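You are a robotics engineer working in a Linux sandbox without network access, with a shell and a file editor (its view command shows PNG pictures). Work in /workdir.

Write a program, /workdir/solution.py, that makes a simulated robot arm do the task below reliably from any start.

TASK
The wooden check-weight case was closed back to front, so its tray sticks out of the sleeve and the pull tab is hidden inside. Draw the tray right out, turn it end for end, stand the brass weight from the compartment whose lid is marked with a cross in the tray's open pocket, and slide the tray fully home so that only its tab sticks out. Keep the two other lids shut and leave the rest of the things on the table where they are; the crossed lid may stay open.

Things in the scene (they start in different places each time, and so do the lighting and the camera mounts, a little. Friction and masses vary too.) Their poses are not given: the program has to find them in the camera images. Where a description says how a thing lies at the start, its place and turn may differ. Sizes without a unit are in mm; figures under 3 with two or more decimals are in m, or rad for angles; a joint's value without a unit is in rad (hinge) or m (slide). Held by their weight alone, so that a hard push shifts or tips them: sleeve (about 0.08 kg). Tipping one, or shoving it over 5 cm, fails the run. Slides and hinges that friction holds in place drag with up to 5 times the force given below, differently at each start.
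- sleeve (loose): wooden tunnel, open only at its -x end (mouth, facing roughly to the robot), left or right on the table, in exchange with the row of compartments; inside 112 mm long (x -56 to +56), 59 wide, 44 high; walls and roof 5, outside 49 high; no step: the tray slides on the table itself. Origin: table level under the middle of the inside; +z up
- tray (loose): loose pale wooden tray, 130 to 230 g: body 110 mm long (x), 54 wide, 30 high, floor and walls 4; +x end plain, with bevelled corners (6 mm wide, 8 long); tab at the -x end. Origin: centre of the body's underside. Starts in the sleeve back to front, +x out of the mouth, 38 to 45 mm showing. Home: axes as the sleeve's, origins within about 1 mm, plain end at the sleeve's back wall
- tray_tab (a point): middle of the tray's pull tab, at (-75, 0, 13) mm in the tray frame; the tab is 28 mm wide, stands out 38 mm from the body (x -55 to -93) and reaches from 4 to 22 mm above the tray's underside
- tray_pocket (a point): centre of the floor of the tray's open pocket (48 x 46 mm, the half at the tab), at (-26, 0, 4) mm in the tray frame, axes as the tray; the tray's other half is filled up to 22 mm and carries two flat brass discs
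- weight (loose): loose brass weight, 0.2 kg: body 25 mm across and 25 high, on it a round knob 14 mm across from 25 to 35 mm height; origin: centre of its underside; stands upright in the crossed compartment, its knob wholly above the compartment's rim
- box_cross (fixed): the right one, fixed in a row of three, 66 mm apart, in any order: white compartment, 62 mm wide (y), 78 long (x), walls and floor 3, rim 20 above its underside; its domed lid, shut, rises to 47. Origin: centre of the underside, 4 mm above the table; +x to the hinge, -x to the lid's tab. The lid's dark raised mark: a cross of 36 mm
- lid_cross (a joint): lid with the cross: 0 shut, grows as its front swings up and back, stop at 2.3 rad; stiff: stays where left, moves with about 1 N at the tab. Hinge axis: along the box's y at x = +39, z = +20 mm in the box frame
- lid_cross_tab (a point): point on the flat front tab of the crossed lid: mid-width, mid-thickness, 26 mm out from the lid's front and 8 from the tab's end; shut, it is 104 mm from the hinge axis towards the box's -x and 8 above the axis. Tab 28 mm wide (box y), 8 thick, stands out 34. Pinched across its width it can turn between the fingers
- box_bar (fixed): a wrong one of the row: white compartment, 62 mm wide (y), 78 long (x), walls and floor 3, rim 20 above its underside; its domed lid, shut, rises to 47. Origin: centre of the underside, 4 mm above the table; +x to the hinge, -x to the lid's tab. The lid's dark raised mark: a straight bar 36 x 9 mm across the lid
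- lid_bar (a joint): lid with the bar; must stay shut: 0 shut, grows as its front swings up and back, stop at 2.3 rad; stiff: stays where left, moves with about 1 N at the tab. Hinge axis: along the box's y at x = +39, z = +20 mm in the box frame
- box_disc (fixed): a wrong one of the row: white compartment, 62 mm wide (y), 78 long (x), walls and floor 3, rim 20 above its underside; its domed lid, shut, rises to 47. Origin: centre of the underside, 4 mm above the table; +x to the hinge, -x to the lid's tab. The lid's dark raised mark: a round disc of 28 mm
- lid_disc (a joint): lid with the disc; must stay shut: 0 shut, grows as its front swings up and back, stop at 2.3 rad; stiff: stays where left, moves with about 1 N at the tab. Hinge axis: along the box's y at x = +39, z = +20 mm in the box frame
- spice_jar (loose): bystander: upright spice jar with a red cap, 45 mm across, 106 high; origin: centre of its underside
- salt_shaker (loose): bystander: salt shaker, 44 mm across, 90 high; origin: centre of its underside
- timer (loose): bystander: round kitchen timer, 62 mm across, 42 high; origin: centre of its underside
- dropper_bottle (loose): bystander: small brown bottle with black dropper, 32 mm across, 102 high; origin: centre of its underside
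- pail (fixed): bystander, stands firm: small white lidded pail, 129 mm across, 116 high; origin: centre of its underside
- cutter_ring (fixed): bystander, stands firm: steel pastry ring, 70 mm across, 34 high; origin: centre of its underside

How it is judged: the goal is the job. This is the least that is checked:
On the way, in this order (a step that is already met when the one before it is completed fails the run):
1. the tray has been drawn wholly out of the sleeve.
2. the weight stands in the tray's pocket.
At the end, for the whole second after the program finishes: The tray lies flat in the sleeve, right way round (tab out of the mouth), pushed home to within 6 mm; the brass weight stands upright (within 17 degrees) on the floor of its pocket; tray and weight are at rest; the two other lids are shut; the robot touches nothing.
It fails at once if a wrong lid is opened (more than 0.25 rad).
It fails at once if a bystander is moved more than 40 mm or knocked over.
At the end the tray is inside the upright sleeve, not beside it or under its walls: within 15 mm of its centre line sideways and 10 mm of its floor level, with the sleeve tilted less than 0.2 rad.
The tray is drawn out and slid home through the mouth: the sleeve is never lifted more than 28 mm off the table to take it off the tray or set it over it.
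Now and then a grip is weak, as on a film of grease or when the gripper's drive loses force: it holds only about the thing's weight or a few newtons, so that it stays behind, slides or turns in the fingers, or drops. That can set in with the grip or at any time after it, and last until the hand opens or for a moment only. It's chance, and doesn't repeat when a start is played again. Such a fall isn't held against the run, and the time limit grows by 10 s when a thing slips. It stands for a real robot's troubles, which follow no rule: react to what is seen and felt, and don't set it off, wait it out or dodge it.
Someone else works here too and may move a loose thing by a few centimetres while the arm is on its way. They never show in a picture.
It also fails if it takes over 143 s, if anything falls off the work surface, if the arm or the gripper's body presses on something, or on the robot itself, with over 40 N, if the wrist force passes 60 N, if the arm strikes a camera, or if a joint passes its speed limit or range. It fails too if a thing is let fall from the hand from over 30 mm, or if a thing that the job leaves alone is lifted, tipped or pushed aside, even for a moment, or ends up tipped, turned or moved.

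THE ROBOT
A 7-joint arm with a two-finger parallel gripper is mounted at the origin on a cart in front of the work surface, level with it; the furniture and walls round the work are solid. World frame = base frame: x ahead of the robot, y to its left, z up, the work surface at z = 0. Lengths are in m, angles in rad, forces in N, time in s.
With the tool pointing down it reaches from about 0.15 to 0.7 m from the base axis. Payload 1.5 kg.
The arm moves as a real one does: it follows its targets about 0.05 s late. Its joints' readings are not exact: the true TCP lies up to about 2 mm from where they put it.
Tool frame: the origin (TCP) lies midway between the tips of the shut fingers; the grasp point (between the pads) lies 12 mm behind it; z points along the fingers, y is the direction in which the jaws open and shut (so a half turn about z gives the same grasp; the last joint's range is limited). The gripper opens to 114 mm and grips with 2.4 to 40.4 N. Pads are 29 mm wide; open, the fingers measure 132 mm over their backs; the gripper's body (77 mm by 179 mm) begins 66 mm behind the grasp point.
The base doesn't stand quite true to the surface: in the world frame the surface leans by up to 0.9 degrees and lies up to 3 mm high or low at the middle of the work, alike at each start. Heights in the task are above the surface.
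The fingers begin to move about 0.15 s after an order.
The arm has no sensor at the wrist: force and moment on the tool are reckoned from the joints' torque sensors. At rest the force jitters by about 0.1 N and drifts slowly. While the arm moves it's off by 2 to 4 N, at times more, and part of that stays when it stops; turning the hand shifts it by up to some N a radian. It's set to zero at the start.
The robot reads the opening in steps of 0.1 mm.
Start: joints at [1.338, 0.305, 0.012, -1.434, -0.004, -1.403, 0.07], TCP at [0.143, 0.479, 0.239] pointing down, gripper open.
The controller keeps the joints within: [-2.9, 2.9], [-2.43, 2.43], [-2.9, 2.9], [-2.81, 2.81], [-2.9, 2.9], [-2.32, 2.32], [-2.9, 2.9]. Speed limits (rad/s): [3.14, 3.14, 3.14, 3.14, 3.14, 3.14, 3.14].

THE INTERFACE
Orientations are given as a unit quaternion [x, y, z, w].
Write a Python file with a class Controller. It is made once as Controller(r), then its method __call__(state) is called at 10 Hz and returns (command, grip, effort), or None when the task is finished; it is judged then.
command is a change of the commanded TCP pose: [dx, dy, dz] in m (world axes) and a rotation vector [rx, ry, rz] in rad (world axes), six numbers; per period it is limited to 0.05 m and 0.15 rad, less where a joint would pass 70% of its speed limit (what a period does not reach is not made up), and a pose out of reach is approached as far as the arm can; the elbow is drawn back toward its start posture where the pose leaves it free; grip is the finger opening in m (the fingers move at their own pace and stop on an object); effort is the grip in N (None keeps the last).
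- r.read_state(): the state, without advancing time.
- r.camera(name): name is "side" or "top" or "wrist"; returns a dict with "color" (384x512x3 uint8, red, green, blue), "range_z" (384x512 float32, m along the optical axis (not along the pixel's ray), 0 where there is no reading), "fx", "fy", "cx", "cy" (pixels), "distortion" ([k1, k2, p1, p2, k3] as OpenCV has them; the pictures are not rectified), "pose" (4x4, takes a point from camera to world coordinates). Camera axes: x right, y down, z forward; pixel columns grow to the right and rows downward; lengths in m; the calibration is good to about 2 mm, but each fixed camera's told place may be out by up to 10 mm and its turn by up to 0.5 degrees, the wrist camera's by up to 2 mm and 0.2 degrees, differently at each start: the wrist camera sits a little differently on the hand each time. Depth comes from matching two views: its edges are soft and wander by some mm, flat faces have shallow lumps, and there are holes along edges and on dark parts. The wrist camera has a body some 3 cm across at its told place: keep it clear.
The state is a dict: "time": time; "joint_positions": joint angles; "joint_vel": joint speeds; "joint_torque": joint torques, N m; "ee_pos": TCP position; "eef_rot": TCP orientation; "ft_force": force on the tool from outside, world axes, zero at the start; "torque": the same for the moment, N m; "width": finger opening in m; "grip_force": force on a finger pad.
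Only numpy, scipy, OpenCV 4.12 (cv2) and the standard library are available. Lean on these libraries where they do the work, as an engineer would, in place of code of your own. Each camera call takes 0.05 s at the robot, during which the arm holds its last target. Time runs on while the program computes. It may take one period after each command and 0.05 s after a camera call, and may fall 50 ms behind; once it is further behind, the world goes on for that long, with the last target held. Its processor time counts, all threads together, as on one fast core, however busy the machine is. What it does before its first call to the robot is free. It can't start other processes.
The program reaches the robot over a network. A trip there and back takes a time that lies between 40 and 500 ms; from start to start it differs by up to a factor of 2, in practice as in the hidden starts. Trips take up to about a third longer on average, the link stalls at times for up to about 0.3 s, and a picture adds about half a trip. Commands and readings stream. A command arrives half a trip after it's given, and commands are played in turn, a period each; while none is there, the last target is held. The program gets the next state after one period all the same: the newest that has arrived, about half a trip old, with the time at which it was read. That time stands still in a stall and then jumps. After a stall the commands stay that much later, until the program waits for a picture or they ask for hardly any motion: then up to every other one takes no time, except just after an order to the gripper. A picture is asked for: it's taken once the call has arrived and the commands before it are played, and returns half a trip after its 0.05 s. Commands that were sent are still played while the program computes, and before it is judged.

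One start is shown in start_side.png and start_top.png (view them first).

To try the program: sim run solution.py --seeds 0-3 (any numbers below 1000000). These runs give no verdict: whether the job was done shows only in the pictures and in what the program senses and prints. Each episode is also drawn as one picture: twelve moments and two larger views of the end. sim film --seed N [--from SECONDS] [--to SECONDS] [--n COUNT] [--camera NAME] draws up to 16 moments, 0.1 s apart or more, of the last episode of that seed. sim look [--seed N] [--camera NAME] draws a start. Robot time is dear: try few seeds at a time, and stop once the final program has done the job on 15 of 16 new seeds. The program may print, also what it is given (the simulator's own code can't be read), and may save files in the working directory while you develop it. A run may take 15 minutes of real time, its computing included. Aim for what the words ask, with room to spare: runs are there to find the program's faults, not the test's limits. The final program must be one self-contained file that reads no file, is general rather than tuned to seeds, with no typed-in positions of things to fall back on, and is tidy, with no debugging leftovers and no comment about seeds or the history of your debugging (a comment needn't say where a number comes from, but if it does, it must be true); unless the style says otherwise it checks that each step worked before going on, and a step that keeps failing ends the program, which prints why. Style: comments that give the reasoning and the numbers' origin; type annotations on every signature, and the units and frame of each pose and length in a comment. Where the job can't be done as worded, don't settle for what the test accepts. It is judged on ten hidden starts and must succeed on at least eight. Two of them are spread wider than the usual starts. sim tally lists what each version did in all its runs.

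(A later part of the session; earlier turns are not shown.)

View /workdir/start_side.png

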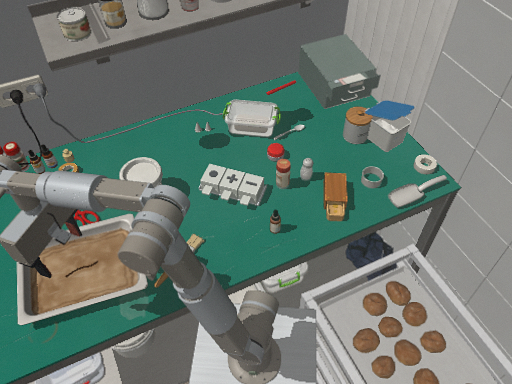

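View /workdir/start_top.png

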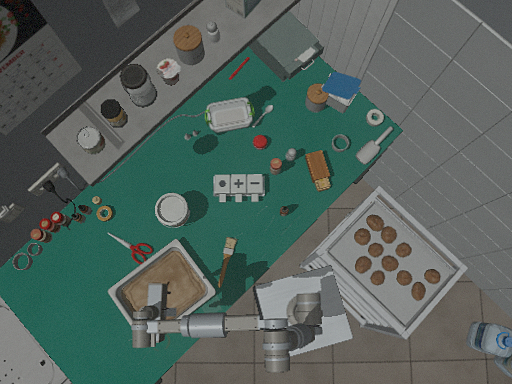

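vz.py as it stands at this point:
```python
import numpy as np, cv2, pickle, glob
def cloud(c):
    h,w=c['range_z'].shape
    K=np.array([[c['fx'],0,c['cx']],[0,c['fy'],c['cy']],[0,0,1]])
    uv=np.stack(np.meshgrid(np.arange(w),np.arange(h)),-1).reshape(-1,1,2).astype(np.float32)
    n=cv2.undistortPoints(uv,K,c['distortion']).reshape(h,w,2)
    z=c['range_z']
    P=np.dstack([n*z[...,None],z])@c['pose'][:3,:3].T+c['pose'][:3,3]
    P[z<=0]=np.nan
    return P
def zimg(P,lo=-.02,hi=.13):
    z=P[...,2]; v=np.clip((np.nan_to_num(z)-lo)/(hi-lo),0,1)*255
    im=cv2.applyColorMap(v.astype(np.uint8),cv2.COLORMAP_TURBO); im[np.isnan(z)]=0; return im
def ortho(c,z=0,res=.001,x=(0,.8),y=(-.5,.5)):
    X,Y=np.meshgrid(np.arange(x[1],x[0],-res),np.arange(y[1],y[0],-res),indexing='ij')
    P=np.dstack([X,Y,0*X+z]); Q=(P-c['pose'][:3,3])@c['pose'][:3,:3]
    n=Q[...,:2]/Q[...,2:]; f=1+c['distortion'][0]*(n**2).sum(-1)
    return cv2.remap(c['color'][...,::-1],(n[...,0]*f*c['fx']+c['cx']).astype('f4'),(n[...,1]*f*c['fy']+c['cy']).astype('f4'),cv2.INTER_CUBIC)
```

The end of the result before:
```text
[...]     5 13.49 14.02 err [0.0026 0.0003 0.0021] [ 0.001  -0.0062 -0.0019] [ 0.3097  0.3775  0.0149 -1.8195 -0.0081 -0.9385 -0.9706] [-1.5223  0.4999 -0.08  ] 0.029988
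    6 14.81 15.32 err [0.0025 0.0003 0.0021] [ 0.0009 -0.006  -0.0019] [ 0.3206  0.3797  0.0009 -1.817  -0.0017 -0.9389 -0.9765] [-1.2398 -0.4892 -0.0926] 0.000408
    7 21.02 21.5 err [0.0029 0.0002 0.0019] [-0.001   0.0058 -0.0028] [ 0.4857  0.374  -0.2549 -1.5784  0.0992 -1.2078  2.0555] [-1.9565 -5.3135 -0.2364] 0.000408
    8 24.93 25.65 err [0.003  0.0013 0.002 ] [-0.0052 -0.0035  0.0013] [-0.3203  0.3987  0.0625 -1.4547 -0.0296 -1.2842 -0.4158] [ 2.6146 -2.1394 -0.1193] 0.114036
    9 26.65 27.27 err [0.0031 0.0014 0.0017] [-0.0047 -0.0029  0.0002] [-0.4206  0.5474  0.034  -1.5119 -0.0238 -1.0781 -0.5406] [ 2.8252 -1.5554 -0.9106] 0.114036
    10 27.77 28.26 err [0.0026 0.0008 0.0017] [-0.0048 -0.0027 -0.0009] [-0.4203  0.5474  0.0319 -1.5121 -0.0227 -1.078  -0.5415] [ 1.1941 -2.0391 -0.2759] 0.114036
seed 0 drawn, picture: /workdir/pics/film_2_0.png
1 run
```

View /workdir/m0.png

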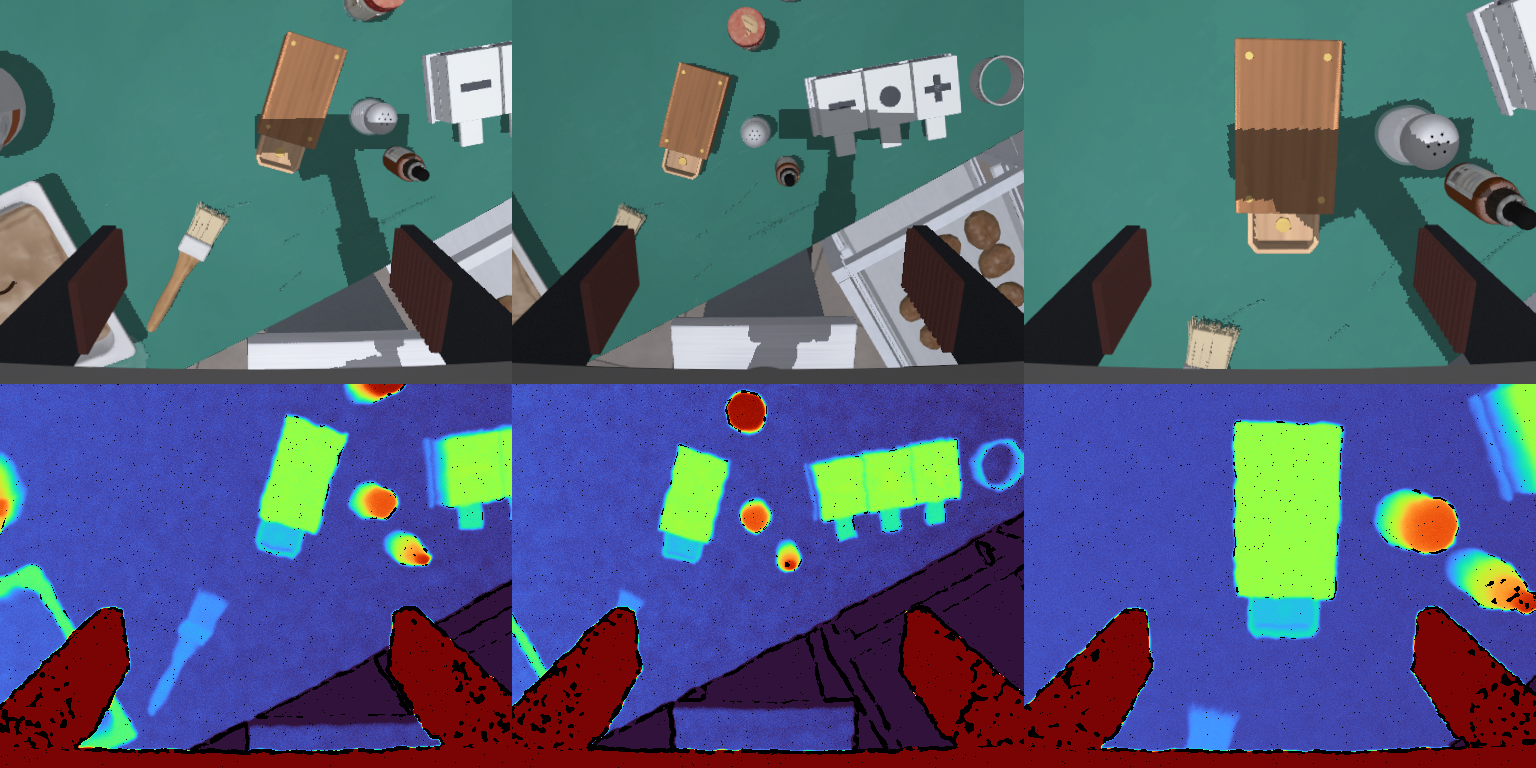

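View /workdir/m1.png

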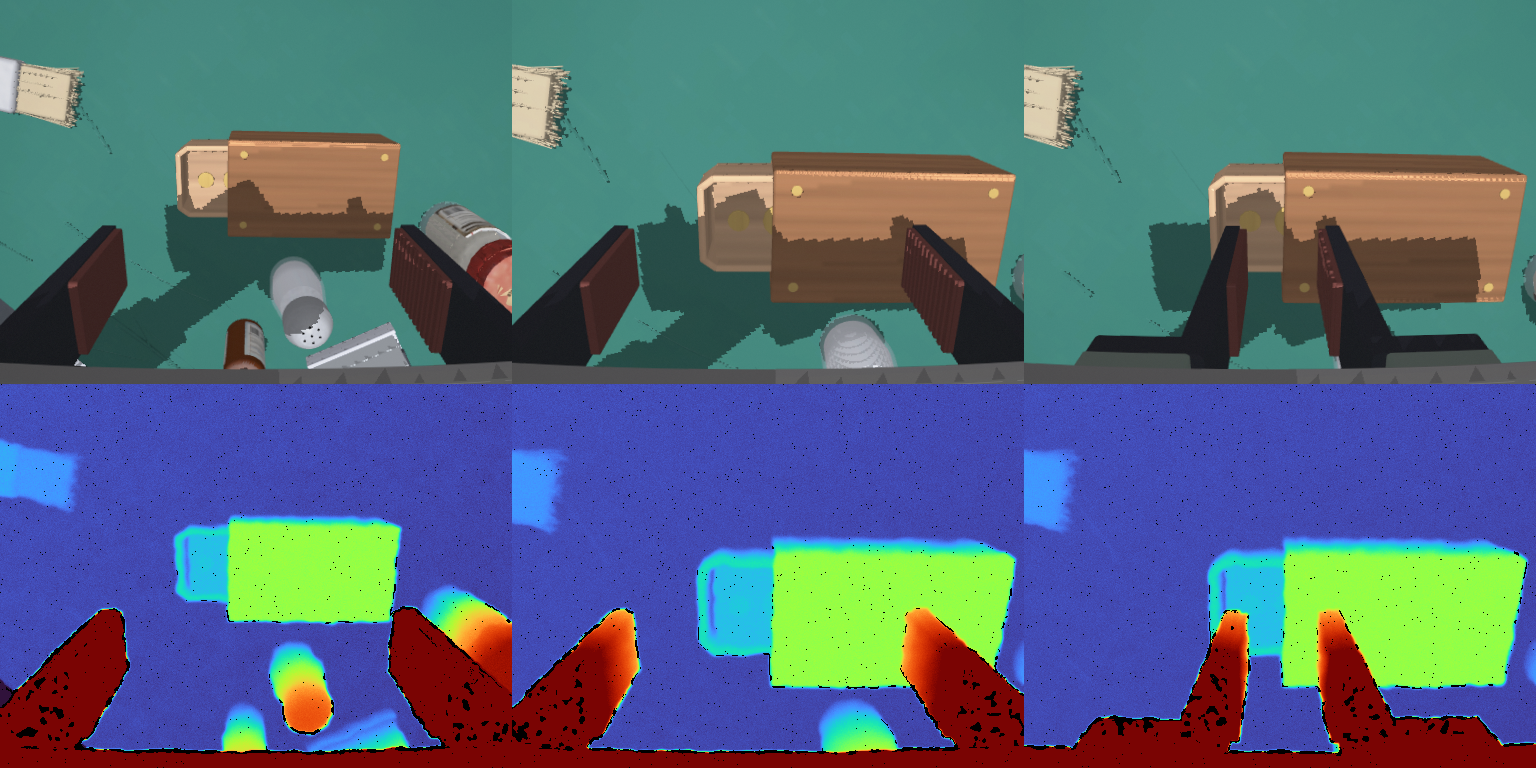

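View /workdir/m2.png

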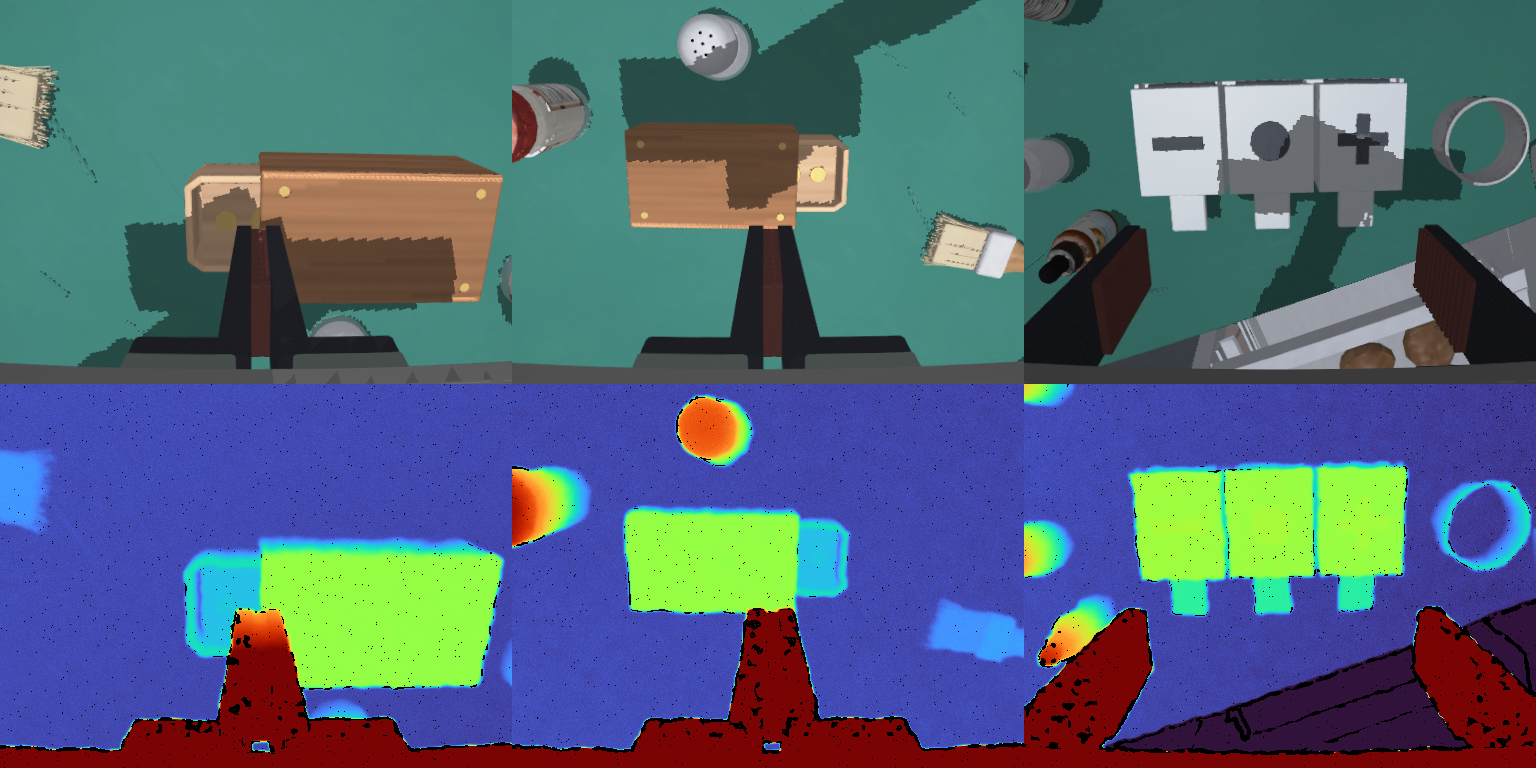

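```bash
cd /workdir; cat > an1.py <<'E'
from vz import *
from scipy.spatial.transform import Rotation as R
np.set_printoptions(precision=4,suppress=True,linewidth=160)
log,pics=pickle.load(open('data/p1.pkl','rb'))
def T(st):
    M=np.eye(4); M[:3,:3]=R.from_quat(st['eef_rot']).as_matrix(); M[:3,3]=st['ee_pos']; return M
for c,st in pics:
    X=np.linalg.inv(T(st))@c['pose']; P=cloud(c); m=np.abs(P[...,2])<.006; q=P[m]
    A=np.c_[q[:,:2]-[.5,0],np.ones(len(q))]
    for _ in range(3):
        w=np.linalg.lstsq(A,q[:,2],rcond=None)[0]; r=q[:,2]-A@w; k=abs(r)<2.5*r.std(); A=A[k]; q=q[k]
    h=P[...,2]-(P[...,0]-.5)*w[0]-P[...,1]*w[1]-w[2]
    print(X[:3,3],R.from_matrix(X[:3,:3]).as_rotvec(),'plane',w,r.std().round(5),np.median(h[abs(h-.049)<.004]))
c,st=pics[5]; P=cloud(c); Q=(P-st['ee_pos'])@T(st)[:3,:3]
Q=Q[np.isfinite(Q[...,0])]; Q=Q[Q[:,2]<.008]
im=np.zeros((500,1600,3),np.uint8)
for q in Q*5000: 
    for (a,b) in((int(400+q[1]),int(440+q[2])),(int(1200+q[0]),int(440+q[2]))):
        if 0<=a<1600 and 0<=b<500: im[b,a]=255
im[440::-50]|=60; im[:,::50]|=60
cv2.imwrite('m.png',im)
for st,p,yaw,g in log[:32]+log[105:135]: print(round(st['time'],2),p,st['ee_pos'],round(st['width'],4),g,st['ft_force'])
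E
python3 an1.py; sim film --seed 0 --from 26 --to 28 --n 2
```

View /workdir/m.png

View /workdir/pics/film_2_0.png

```text
[ 0.0738 -0.0004 -0.1646] [-0.2071 -0.2083  1.5629] plane [ 0.0001  0.0071 -0.0021] 0.00103 0.049465379170248104
[ 0.0726 -0.0003 -0.1648] [-0.2094 -0.2095  1.5615] plane [ 0.0004  0.0073 -0.0016] 0.00113 0.050118385576505046
[ 0.0737 -0.002  -0.1646] [-0.2074 -0.2078  1.56  ] plane [ 0.0011  0.0064 -0.0016] 0.00072 0.04903938817866927
[ 0.0737 -0.0016 -0.1644] [-0.2081 -0.2073  1.5597] plane [-0.0023  0.0044 -0.0014] 0.00073 0.0490328077107495
[ 0.0738 -0.0018 -0.1645] [-0.2081 -0.2072  1.5605] plane [-0.0022  0.0043 -0.0014] 0.00066 0.048994862985203363
[ 0.0738 -0.0019 -0.1644] [-0.208  -0.2075  1.56  ] plane [-0.0023  0.0047 -0.0015] 0.00065 0.04901473979017281
[ 0.0738 -0.0018 -0.1644] [-0.208  -0.2073  1.56  ] plane [-0.0023  0.0047 -0.0015] 0.00065 0.04902119344014708
[ 0.0734 -0.002  -0.1642] [-0.2078 -0.2073  1.56  ] plane [ 0.0025  0.0034 -0.0012] 0.00072 0.049020763905075676
[ 0.0739 -0.0022 -0.1645] [-0.2076 -0.2069  1.5584] plane [ 0.0003  0.0082 -0.0006] 0.00076 0.05103492714748672
[ 0.0728 -0.0001 -0.1645] [-0.2076 -0.2081  1.5637] plane [ 0.0004  0.0085 -0.    ] 0.00068 0.05102166693568976
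[ 0.0738 -0.0019 -0.1644] [-0.208  -0.2075  1.5598] plane [ 0.0005  0.0084 -0.0001] 0.00068 0.05103751074323333
0.0 [0.1423 0.4772 0.237 ] [0.1408 0.4788 0.2365] 0.1142 0.114 [0. 0. 0.]
0.0 [0.1464 0.4728 0.2387] [0.1408 0.4788 0.2365] 0.1142 0.114 [0. 0. 0.]
0.06 [0.1531 0.4657 0.2414] [0.1409 0.4788 0.2365] 0.1142 0.114 [ 0.5221  0.0541 -0.1373]
0.15 [0.162  0.4562 0.2449] [0.1409 0.4788 0.2365] 0.1142 0.114 [-0.2126 -0.1596 -0.0295]
0.25 [0.173  0.4446 0.2493] [0.1417 0.4785 0.2372] 0.1142 0.114 [-0.6735 -0.1851 -1.1063]
0.35 [0.1857 0.431  0.2544] [0.1434 0.4767 0.2392] 0.1141 0.114 [-1.4139  0.0309 -0.3585]
0.45 [0.2    0.4159 0.2601] [0.1484 0.4715 0.2417] 0.114 0.114 [-2.1526  0.4361 -1.096 ]
0.56 [0.2155 0.3993 0.2663] [0.1586 0.4617 0.2453] 0.114 0.114 [-1.1275  1.0745 -1.2169]
0.65 [0.2322 0.3816 0.273 ] [0.1685 0.4517 0.2491] 0.114 0.114 [-0.6445  1.4949  0.2413]
0.75 [0.2496 0.363  0.2799] [0.181  0.4389 0.2539] 0.114 0.114 [-0.6429  1.234  -0.8135]
0.86 [0.2677 0.3438 0.2872] [0.1961 0.4231 0.2598] 0.114 0.114 [ 0.1786 -0.8855 -1.126 ]
0.94 [0.2861 0.3242 0.2945] [0.2086 0.4098 0.2648] 0.114 0.114 [ 0.1955 -0.345  -0.2806]
1.06 [0.3047 0.3045 0.3019] [0.2276 0.3898 0.2723] 0.114 0.114 [ 0.1404  0.5077 -0.1805]
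1.16 [0.3231 0.2849 0.3093] [0.2444 0.3708 0.2784] 0.114 0.114 [ 0.0587 -0.0032  0.5959]
1.26 [0.3412 0.2657 0.3165] [0.2613 0.3504 0.284 ] 0.114 0.114 [ 1.3272  0.164  -0.0464]
1.35 [0.3586 0.2471 0.3235] [0.2779 0.3327 0.2905] 0.114 0.114 [ 0.6264 -0.74   -1.3298]
1.45 [0.3753 0.2295 0.3301] [0.2962 0.313  0.2979] 0.114 0.114 [ 0.8671 -0.9318 -1.6511]
1.53 [0.3909 0.2129 0.3364] [0.3115 0.2967 0.3043] 0.114 0.114 [-0.7092 -0.431  -1.467 ]
1.64 [0.4051 0.1977 0.3421] [0.3309 0.275  0.314 ] 0.114 0.114 [ 3.1901 -0.8614 -0.1832]
1.75 [0.4178 0.1842 0.3472] [0.3503 0.2544 0.3223] 0.114 0.114 [ 0.6713 -0.2584 -2.1321]
1.84 [0.4288 0.1726 0.3515] [0.366  0.2373 0.3286] 0.114 0.114 [ 0.6216 -1.4732 -1.132 ]
1.94 [0.4377 0.1631 0.3551] [0.3826 0.2194 0.3352] 0.114 0.114 [ 2.1127 -0.9158 -0.7834]
2.06 [0.4444 0.156  0.3578] [0.4    0.2005 0.3422] 0.114 0.114 [ 1.0579 -2.5314 -1.5934]
2.15 [0.4486 0.1515 0.3594] [0.4092 0.1889 0.3465] 0.114 0.114 [ 1.0219  0.0013 -0.8002]
2.26 [0.45 0.15 0.36] [0.4219 0.1781 0.3515] 0.114 0.114 [ 1.1163 -2.0169 -0.9379]
2.36 [0.45 0.15 0.36] [0.4328 0.1652 0.3557] 0.114 0.114 [ 1.1651 -2.2519 -1.6202]
2.46 [0.45 0.15 0.36] [0.4415 0.1543 0.3592] 0.114 0.114 [ 2.395  -2.8861 -1.1776]
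2.56 [0.4508 0.1458 0.3625] [0.4475 0.1499 0.3613] 0.114 0.114 [ 2.9817 -3.0328 -0.7817]
3.18 [0.4531 0.1344 0.3694] [0.4526 0.1519 0.3615] 0.114 0.114 [ 3.7185 -3.5423 -1.1863]
3.29 [0.4565 0.1176 0.3794] [0.4525 0.152  0.3614] 0.114 0.114 [ 3.1082 -2.9514 -0.5534]
3.39 [0.4606 0.0972 0.3917] [0.4527 0.1513 0.3615] 0.114 0.114 [ 2.1527 -3.3605 -0.4714]
3.49 [0.465 0.075 0.405] [0.4527 0.1488 0.362 ] 0.114 0.114 [ 0.5317 -1.4347 -1.0044]
12.98 [0.45  0.115 0.07 ] [0.4516 0.1149 0.0715] 0.0916 0.03 [ 0.5499  0.2774 -0.1842]
13.08 [0.45  0.115 0.07 ] [0.452  0.1151 0.0717] 0.0803 0.03 [0.8044 0.8391 0.6083]
13.19 [0.45  0.115 0.07 ] [0.4522 0.1152 0.0719] 0.068 0.03 [0.1171 0.6827 0.294 ]
13.28 [0.45  0.115 0.07 ] [0.4524 0.1152 0.072 ] 0.0577 0.03 [-0.3777 -0.3627 -0.3732]
13.38 [0.45  0.115 0.07 ] [0.4524 0.1152 0.072 ] 0.0464 0.03 [-0.9862 -0.0774 -0.2085]
13.49 [0.45  0.115 0.07 ] [0.4525 0.1152 0.072 ] 0.0343 0.0 [-1.6939  0.3302 -0.1102]
14.12 [0.45  0.115 0.07 ] [0.4526 0.1153 0.0721] 0.03 0.0 [-1.5611  0.4888 -0.0237]
14.22 [0.45  0.115 0.07 ] [0.4526 0.1153 0.0721] 0.03 0.0 [-1.6546  0.5395 -0.0569]
14.3 [0.45  0.115 0.07 ] [0.4526 0.1153 0.0721] 0.03 0.0 [-1.6818  0.5445 -0.0681]
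14.42 [0.45  0.115 0.07 ] [0.4525 0.1152 0.0721] 0.03 0.0 [-1.3706  0.1062  0.15  ]
14.51 [0.45  0.115 0.07 ] [0.4526 0.1152 0.0721] 0.0275 0.0 [-1.3829 -0.1075  0.2249]
14.62 [0.45  0.115 0.07 ] [0.4526 0.1152 0.072 ] 0.0168 0.0 [-1.4923 -0.2933 -0.0951]
14.71 [0.45  0.115 0.07 ] [0.4526 0.1153 0.072 ] 0.0066 0.0 [-1.4988 -0.1657 -0.2433]
14.81 [0.4515 0.1146 0.0767] [0.4526 0.1153 0.072 ] 0.0008 0.0 [-1.3772 -0.1461 -0.169 ]
15.43 [0.4552 0.1137 0.0933] [0.4525 0.1153 0.0721] 0.0004 0.0 [-1.2673 -0.5041 -0.3235]
15.5 [0.46   0.1125 0.115 ] [0.4526 0.1153 0.0721] 0.0004 0.0 [-1.5682 -0.5397 -0.3244]
15.59 [0.4648 0.1113 0.1367] [0.4525 0.1153 0.0721] 0.0004 0.0 [-1.3175 -0.7173 -0.4964]
15.72 [0.4685 0.1104 0.1533] [0.4526 0.1151 0.0746] 0.0004 0.0 [ 0.6066  1.0749 -1.391 ]
15.82 [0.47 0.11 0.16] [0.4545 0.115  0.0856] 0.0004 0.0 [-2.7836  0.0087 -1.2001]
15.92 [0.47 0.11 0.16] [0.4596 0.1147 0.1018] 0.0004 0.0 [ 0.2576  2.1411 -2.5418]
16.02 [0.47 0.11 0.16] [0.4653 0.1135 0.1239] 0.0004 0.0 [-0.5358 -0.0196 -1.6656]
16.12 [0.47 0.11 0.16] [0.4712 0.1122 0.1453] 0.0004 0.0 [-1.0941  1.2131 -1.1692]
16.19 [0.47 0.11 0.16] [0.4735 0.1113 0.1547] 0.0004 0.0 [ 0.2675 -0.5356  0.3373]
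16.32 [0.47 0.11 0.16] [0.4733 0.1099 0.1605] 0.0004 0.0 [-1.912   0.5647 -0.3333]
16.4 [0.47 0.11 0.16] [0.4728 0.1096 0.1606] 0.0004 0.0 [-1.7264  0.218  -1.5382]
16.51 [0.47 0.11 0.16] [0.4726 0.1097 0.1609] 0.0004 0.0 [ 0.8779  1.4059 -1.8609]
16.62 [0.47 0.11 0.16] [0.4724 0.1097 0.1613] 0.0004 0.0 [-1.7805  1.2301 -1.3596]
16.73 [0.47 0.11 0.16] [0.4725 0.1098 0.1617] 0.0004 0.0 [-0.4636  0.7092 -1.7274]
16.82 [0.47 0.11 0.16] [0.4725 0.11   0.1622] 0.0004 0.0 [-0.1843  0.0524 -1.6938]
16.92 [0.47 0.11 0.16] [0.4725 0.1101 0.1627] 0.0004 0.0 [ 0.7699 -0.2128 -1.3525]
picture: /workdir/pics/part_0_0.png
```

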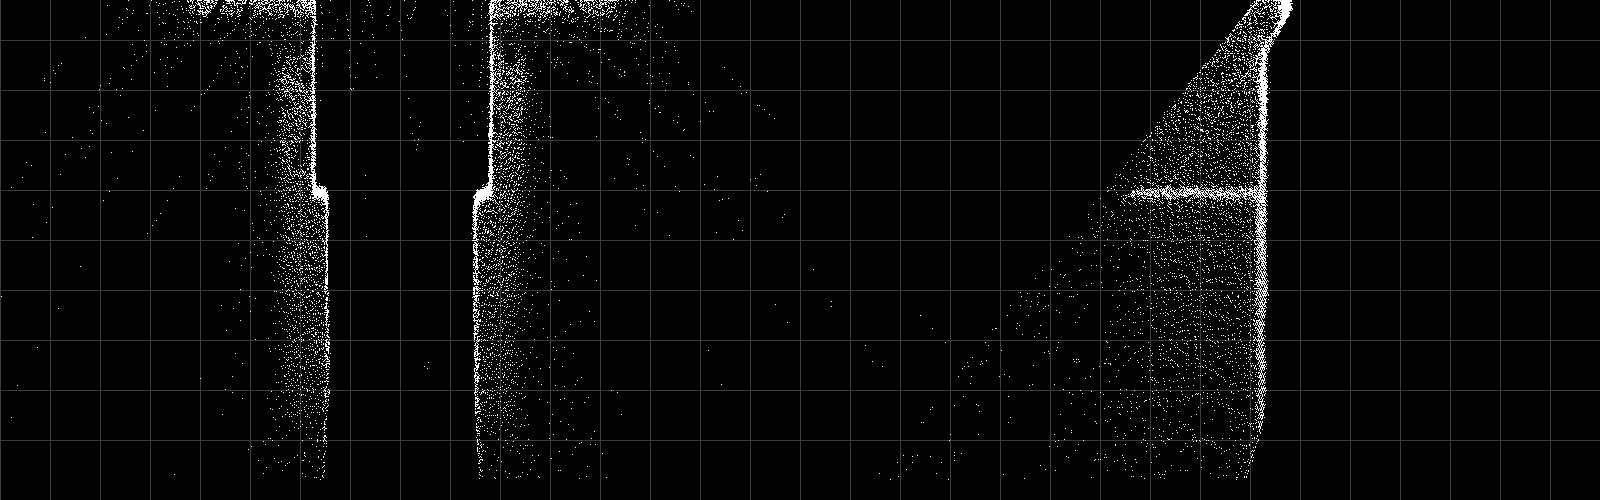

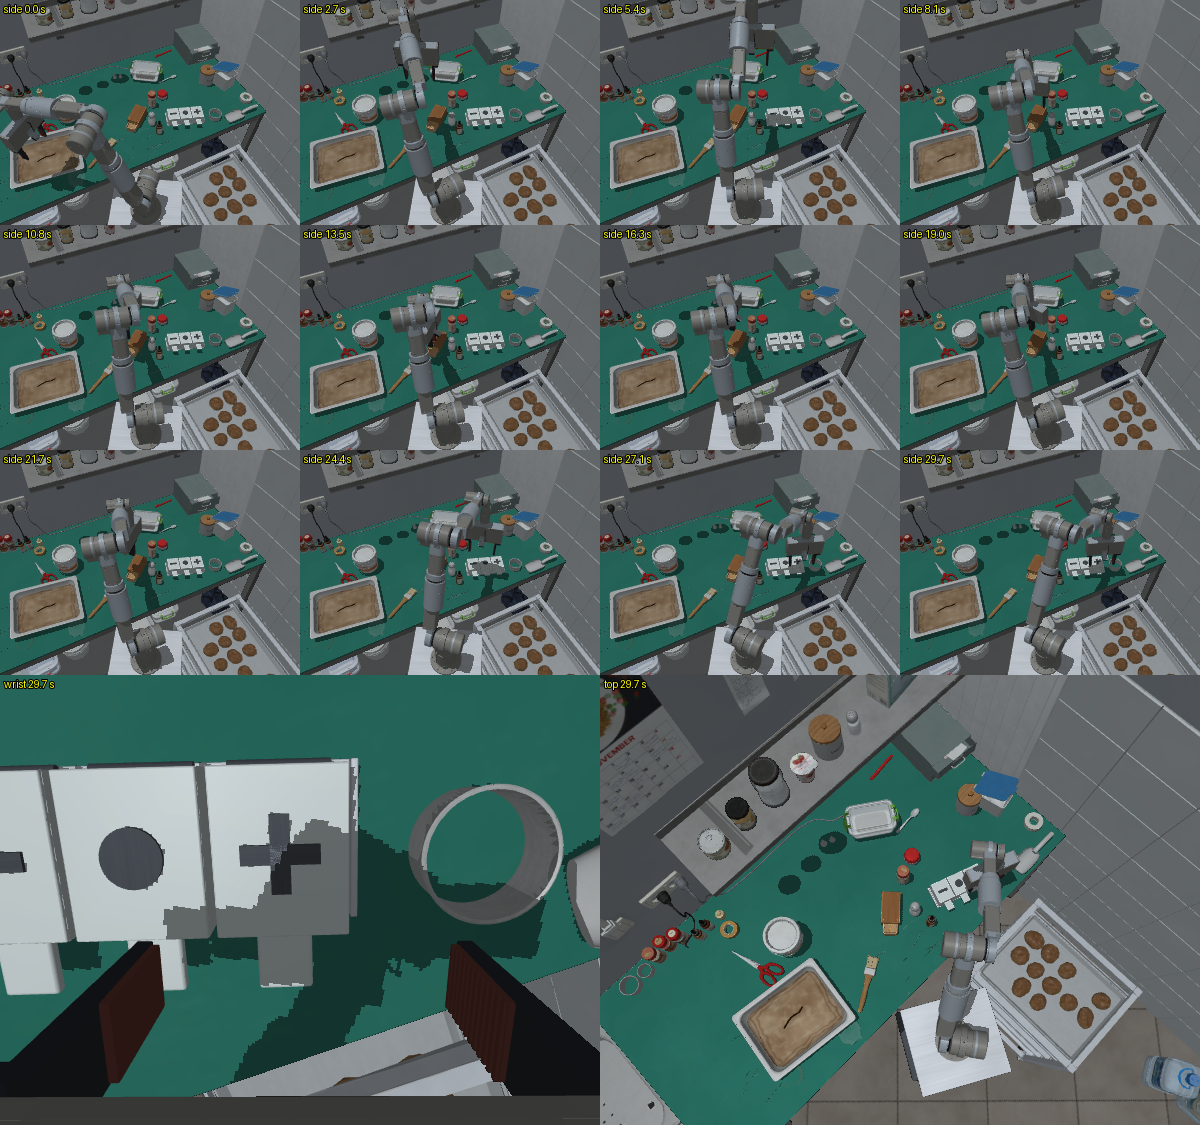

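```bash
cd /workdir; cat > an2.py <<'E'
from vz import *
from scipy.spatial.transform import Rotation as R
from scipy.optimize import least_squares
np.set_printoptions(precision=4,suppress=True,linewidth=160)
log,pics=pickle.load(open('data/p1.pkl','rb'))
Q=np.array([l[0]['joint_positions'] for l in log]); Pp=np.array([l[0]['ee_pos'] for l in log]); Ro=R.from_quat([l[0]['eef_rot'] for l in log])
import itertools
def fk(s,x):
    r=R.identity(len(Q)); p=np.zeros((len(Q),3))
    for i,a in enumerate('zyzyzyz'):
        r=r*R.from_euler(a,s[i]*Q[:,i])
        if i in(0,2,4,6): p=p+r.apply([x[4+i//2],x[8+i//2],x[i//2]])
    return p,r
best=[]
for s in itertools.product((1,-1),repeat=7):
    p,r=fk(s,np.zeros(12)); d=(r.inv()*Ro); best.append(((d*d[0].inv()).magnitude().max(),s,d[0].as_rotvec()))
best.sort(key=lambda b:b[0]); print(best[:2]); s=best[0][1]
o=least_squares(lambda x:np.r_[(fk(s,x)[0]-Pp).ravel(),1e-4*x[4:]],np.r_[.3,.4,.4,.3,np.zeros(8)]); print(o.x,abs(o.fun).max())
def T(st):
    M=np.eye(4); M[:3,:3]=R.from_quat(st['eef_rot']).as_matrix(); M[:3,3]=st['ee_pos']; return M
X=np.linalg.inv(T(pics[6][1]))@pics[6][0]['pose']
for i in (0,1,2,3,5,8):
    c=dict(pics[i][0]); c['pose']=X; P=cloud(c).reshape(-1,3); P=P[np.isfinite(P[:,0])]; w=pics[i][1]['width']/2
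    out=[]
    for sg in (1,-1):
        y=P[:,1]*sg-w
        out.append(np.median(y[(abs(y)<.004)&(P[:,2]>-.04)&(P[:,2]<-.01)&(abs(P[:,0])<.007)]))
        out.append(np.median(P[(y>.002)&(y<.007)&(P[:,2]>-.045)&(P[:,2]<-.01)&(abs(P[:,0]-.013)<.005),0]))
        m=(y>.0005)&(y<.0025)&(abs(P[:,2]+.05)<.005)&(abs(P[:,0])<.008); out.append(np.median(P[m,2])); out.append(m.sum())
    print(np.array(out))
c=dict(pics[2][0]); c['pose']=X; Q=cloud(c).reshape(-1,3); Q=Q[np.isfinite(Q[:,0])]; Q=Q[Q[:,2]<.008]
im=np.zeros((700,1400,3),np.uint8)
for q in Q*5000: 
    for (a,b) in((int(450+q[1]),int(650+q[2])),(int(1100+q[0]),int(650+q[2]))):
        if 0<=a<1400 and 0<=b<700: im[b,a]=255
im[650::-50]|=60; im[:,::50]|=60
cv2.imwrite('m.png',im)
cv2.imwrite('m2.png',np.vstack([cv2.resize(pics[2][0]['color'][200:,:,::-1],None,fx=3,fy=3),cv2.resize(pics[4][0]['color'][130:314,:,::-1],None,fx=3,fy=3)]))
E
python3 an2.py
```

View /workdir/m.png

View /workdir/m2.png

```text
[(np.float64(7.355970297903309e-16), (1, 1, 1, -1, 1, -1, 1), array([0.    , 0.    , 3.1416])), (np.float64(0.04184135652090284), (1, -1, 1, 1, 1, 1, 1), array([0.0078, 0.0175, 3.1415]))]
[ 0.202   0.4384  0.3718  0.3193  0.     -0.     -0.     -0.      0.0577 -0.0562 -0.0347 -0.    ] 5.76599990850738e-06
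[  0.0001   0.0127  -0.0486 379.      -0.0006   0.0124  -0.05   419.    ]
[  0.0001   0.0126  -0.0485 410.      -0.0005   0.0124  -0.0502 450.    ]
[  0.0002   0.0126  -0.0487 402.      -0.0005   0.0125  -0.0503 475.    ]
[  0.0001   0.0126  -0.0488 416.      -0.0006   0.0124  -0.0502 467.    ]
[  0.0002   0.0125  -0.0491 307.      -0.0005   0.0124  -0.0498 322.    ]
[  0.0001   0.0127  -0.0486 412.      -0.0005   0.0122  -0.0499 413.    ]
```

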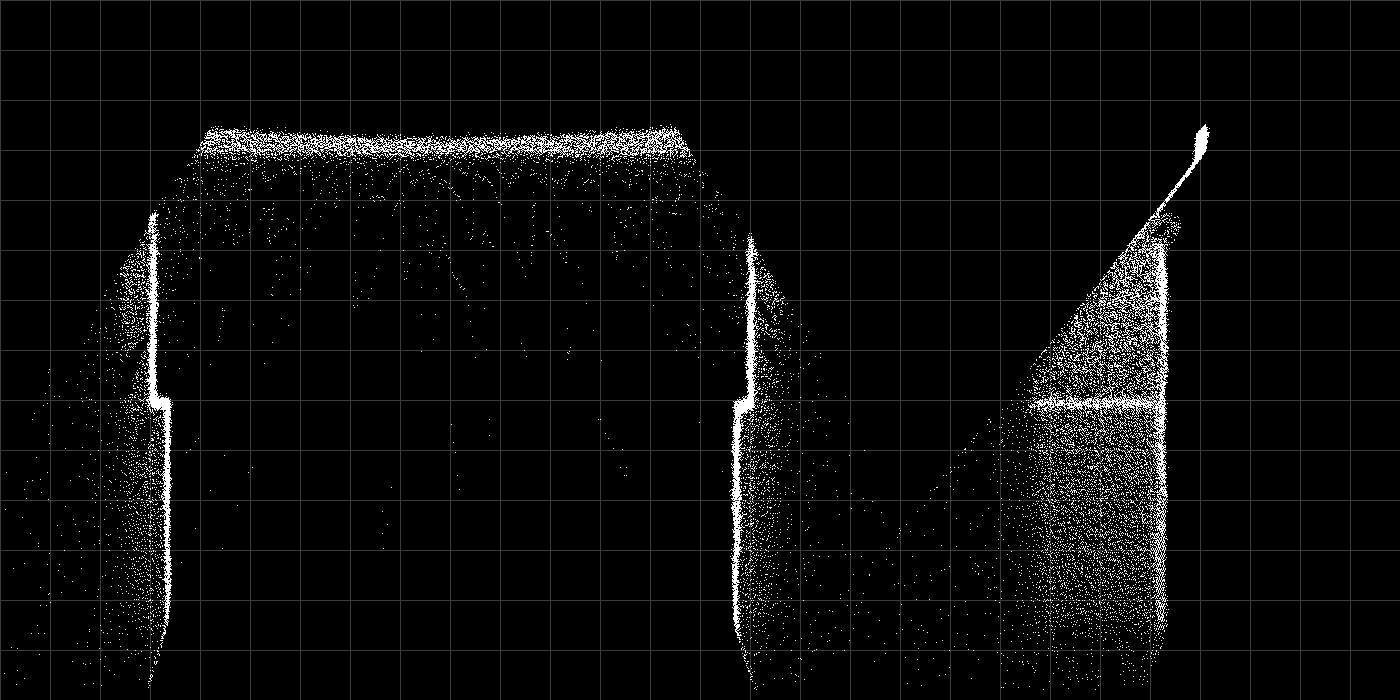

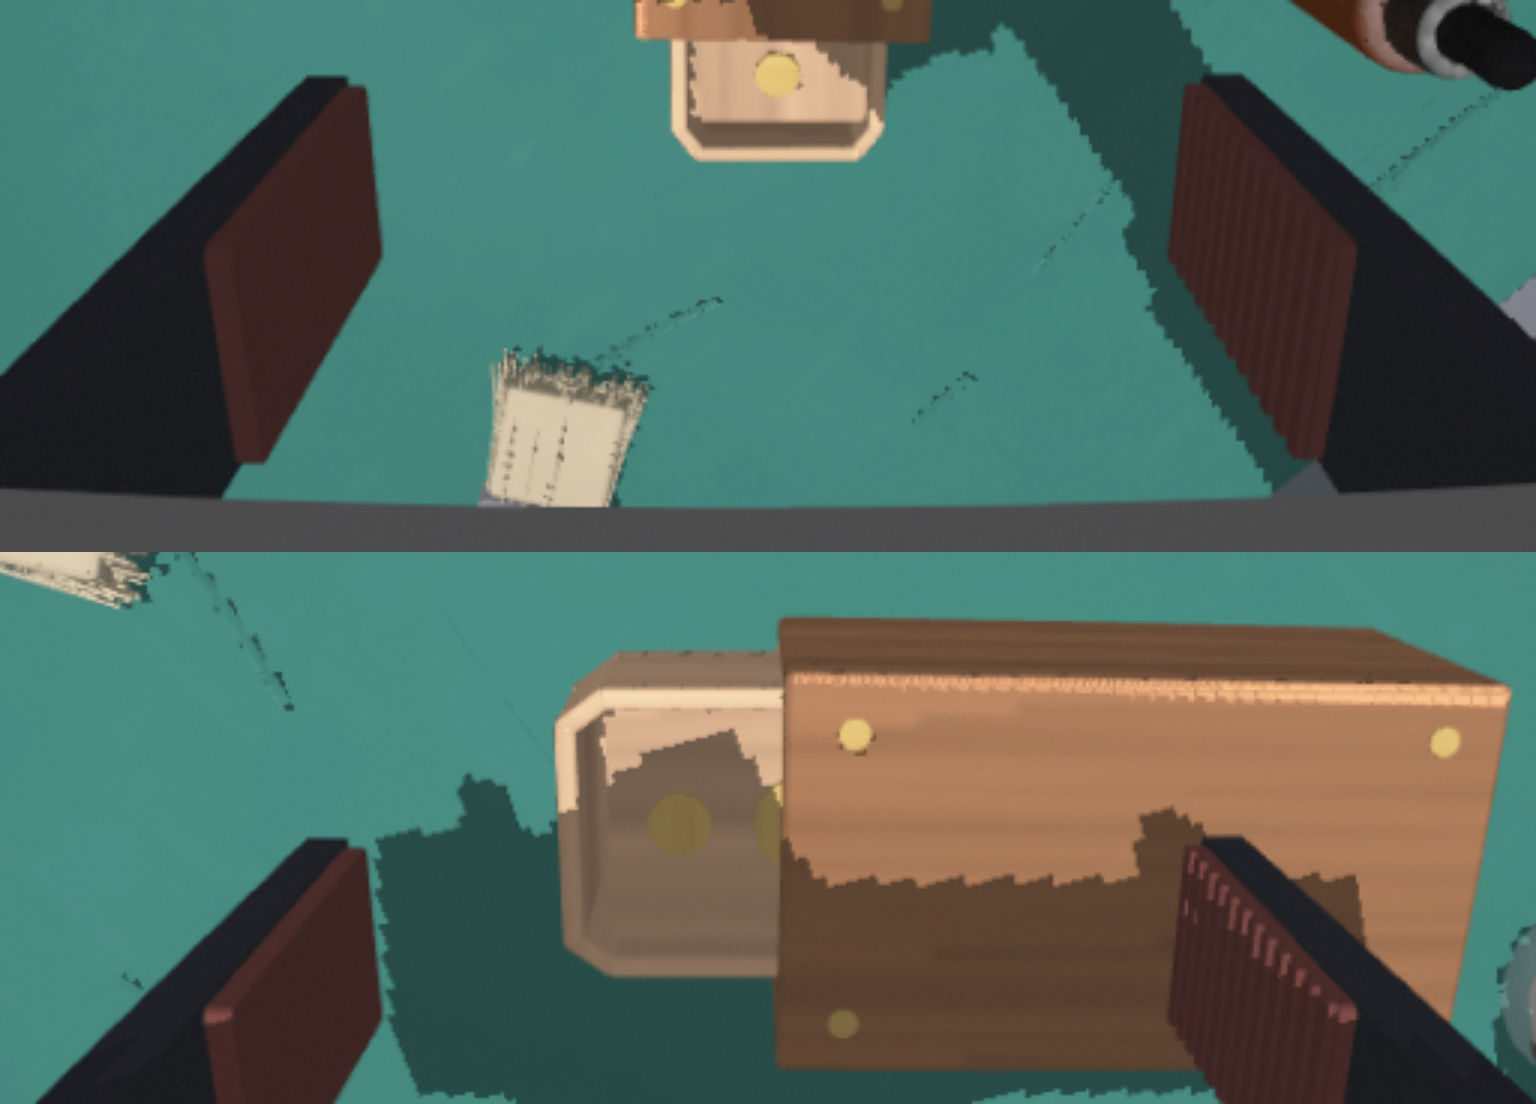

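```bash
cd /workdir; cat > an3.py <<'E'
from vz import *
from scipy.spatial.transform import Rotation as R
np.set_printoptions(precision=1,suppress=True,linewidth=160)
log,pics=pickle.load(open('data/p1.pkl','rb'))
def T(st):
    M=np.eye(4); M[:3,:3]=R.from_quat(st['eef_rot']).as_matrix(); M[:3,3]=st['ee_pos']; return M
X=np.linalg.inv(T(pics[6][1]))@pics[6][0]['pose']; c=pics[2][0]
K=np.array([[c['fx'],0,c['cx']],[0,c['fy'],c['cy']],[0,0,1]])
def hit(u,v,y):
    n=cv2.undistortPoints(np.array([[[(u+.5)/3-.5,(v+.5)/3-.5+200]]]),K,c['distortion']).ravel(); d=X[:3,:3]@np.r_[n,1]
    return (X[:3,3]+d*(y-X[1,3])/d[1])*1000
for u,v in[(1186,86),(1168,258),(1297,458),(1335,247)]: print(hit(u,v,.0571))
print(hit(1205,75,.0601),hit(1242,75,.066))
for u,v in[(366,87),(382,255),(263,462),(230,247)]: print(hit(u,v,-.0566))
print(hit(347,77,-.0596),hit(308,77,-.0656))
# sleeve roof centre from several yaws
for i in(0,1,2,3,4,7):
    c=pics[i][0]; P=cloud(c); h=P[...,2]+.0015-.005*P[...,1]
    m=(abs(h-.049)<.003)&(np.hypot(P[...,0]-.52,P[...,1]-.095)<.075)&(c['color'][...,0]>c['color'][...,2]*1.3)
    n,l,s,_=cv2.connectedComponentsWithStats(m.astype('u1')); m=l==1+s[1:,4].argmax()
    print(cv2.minAreaRect((P[m][:,:2]*1000).astype('f4')))
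E
python3 an3.py
```

```text
[11.8 57.1 -2.3]
[-14.7  57.1  -2.4]
[-13.9  57.1 -49.6]
[ 12.4  57.1 -50.4]
[13.  60.1 -1.1] [12.4 66.   0.3]
[ 11.3 -56.6  -1.5]
[-14.7 -56.6  -1.6]
[-14.9 -56.6 -48.9]
[ 11.8 -56.6 -49.1]
[ 12.3 -59.6  -0.3] [ 11.8 -65.6   0.8]
((506.2591857910156, 96.66961669921875), (68.30335998535156, 115.7276840209961), 73.7835922241211)
((506.21697998046875, 96.67523193359375), (68.17145538330078, 115.82731628417969), 73.29740142822266)
((506.61419677734375, 96.51226806640625), (69.07928466796875, 116.7884292602539), 73.20962524414062)
((508.54498291015625, 94.44403839111328), (69.95588684082031, 115.44136810302734), 73.83663177490234)
((509.045166015625, 94.24069213867188), (70.67925262451172, 117.49069213867188), 73.57118225097656)
((509.3524169921875, 97.59093475341797), (69.9043197631836, 116.697021484375), 72.96316528320312)
```

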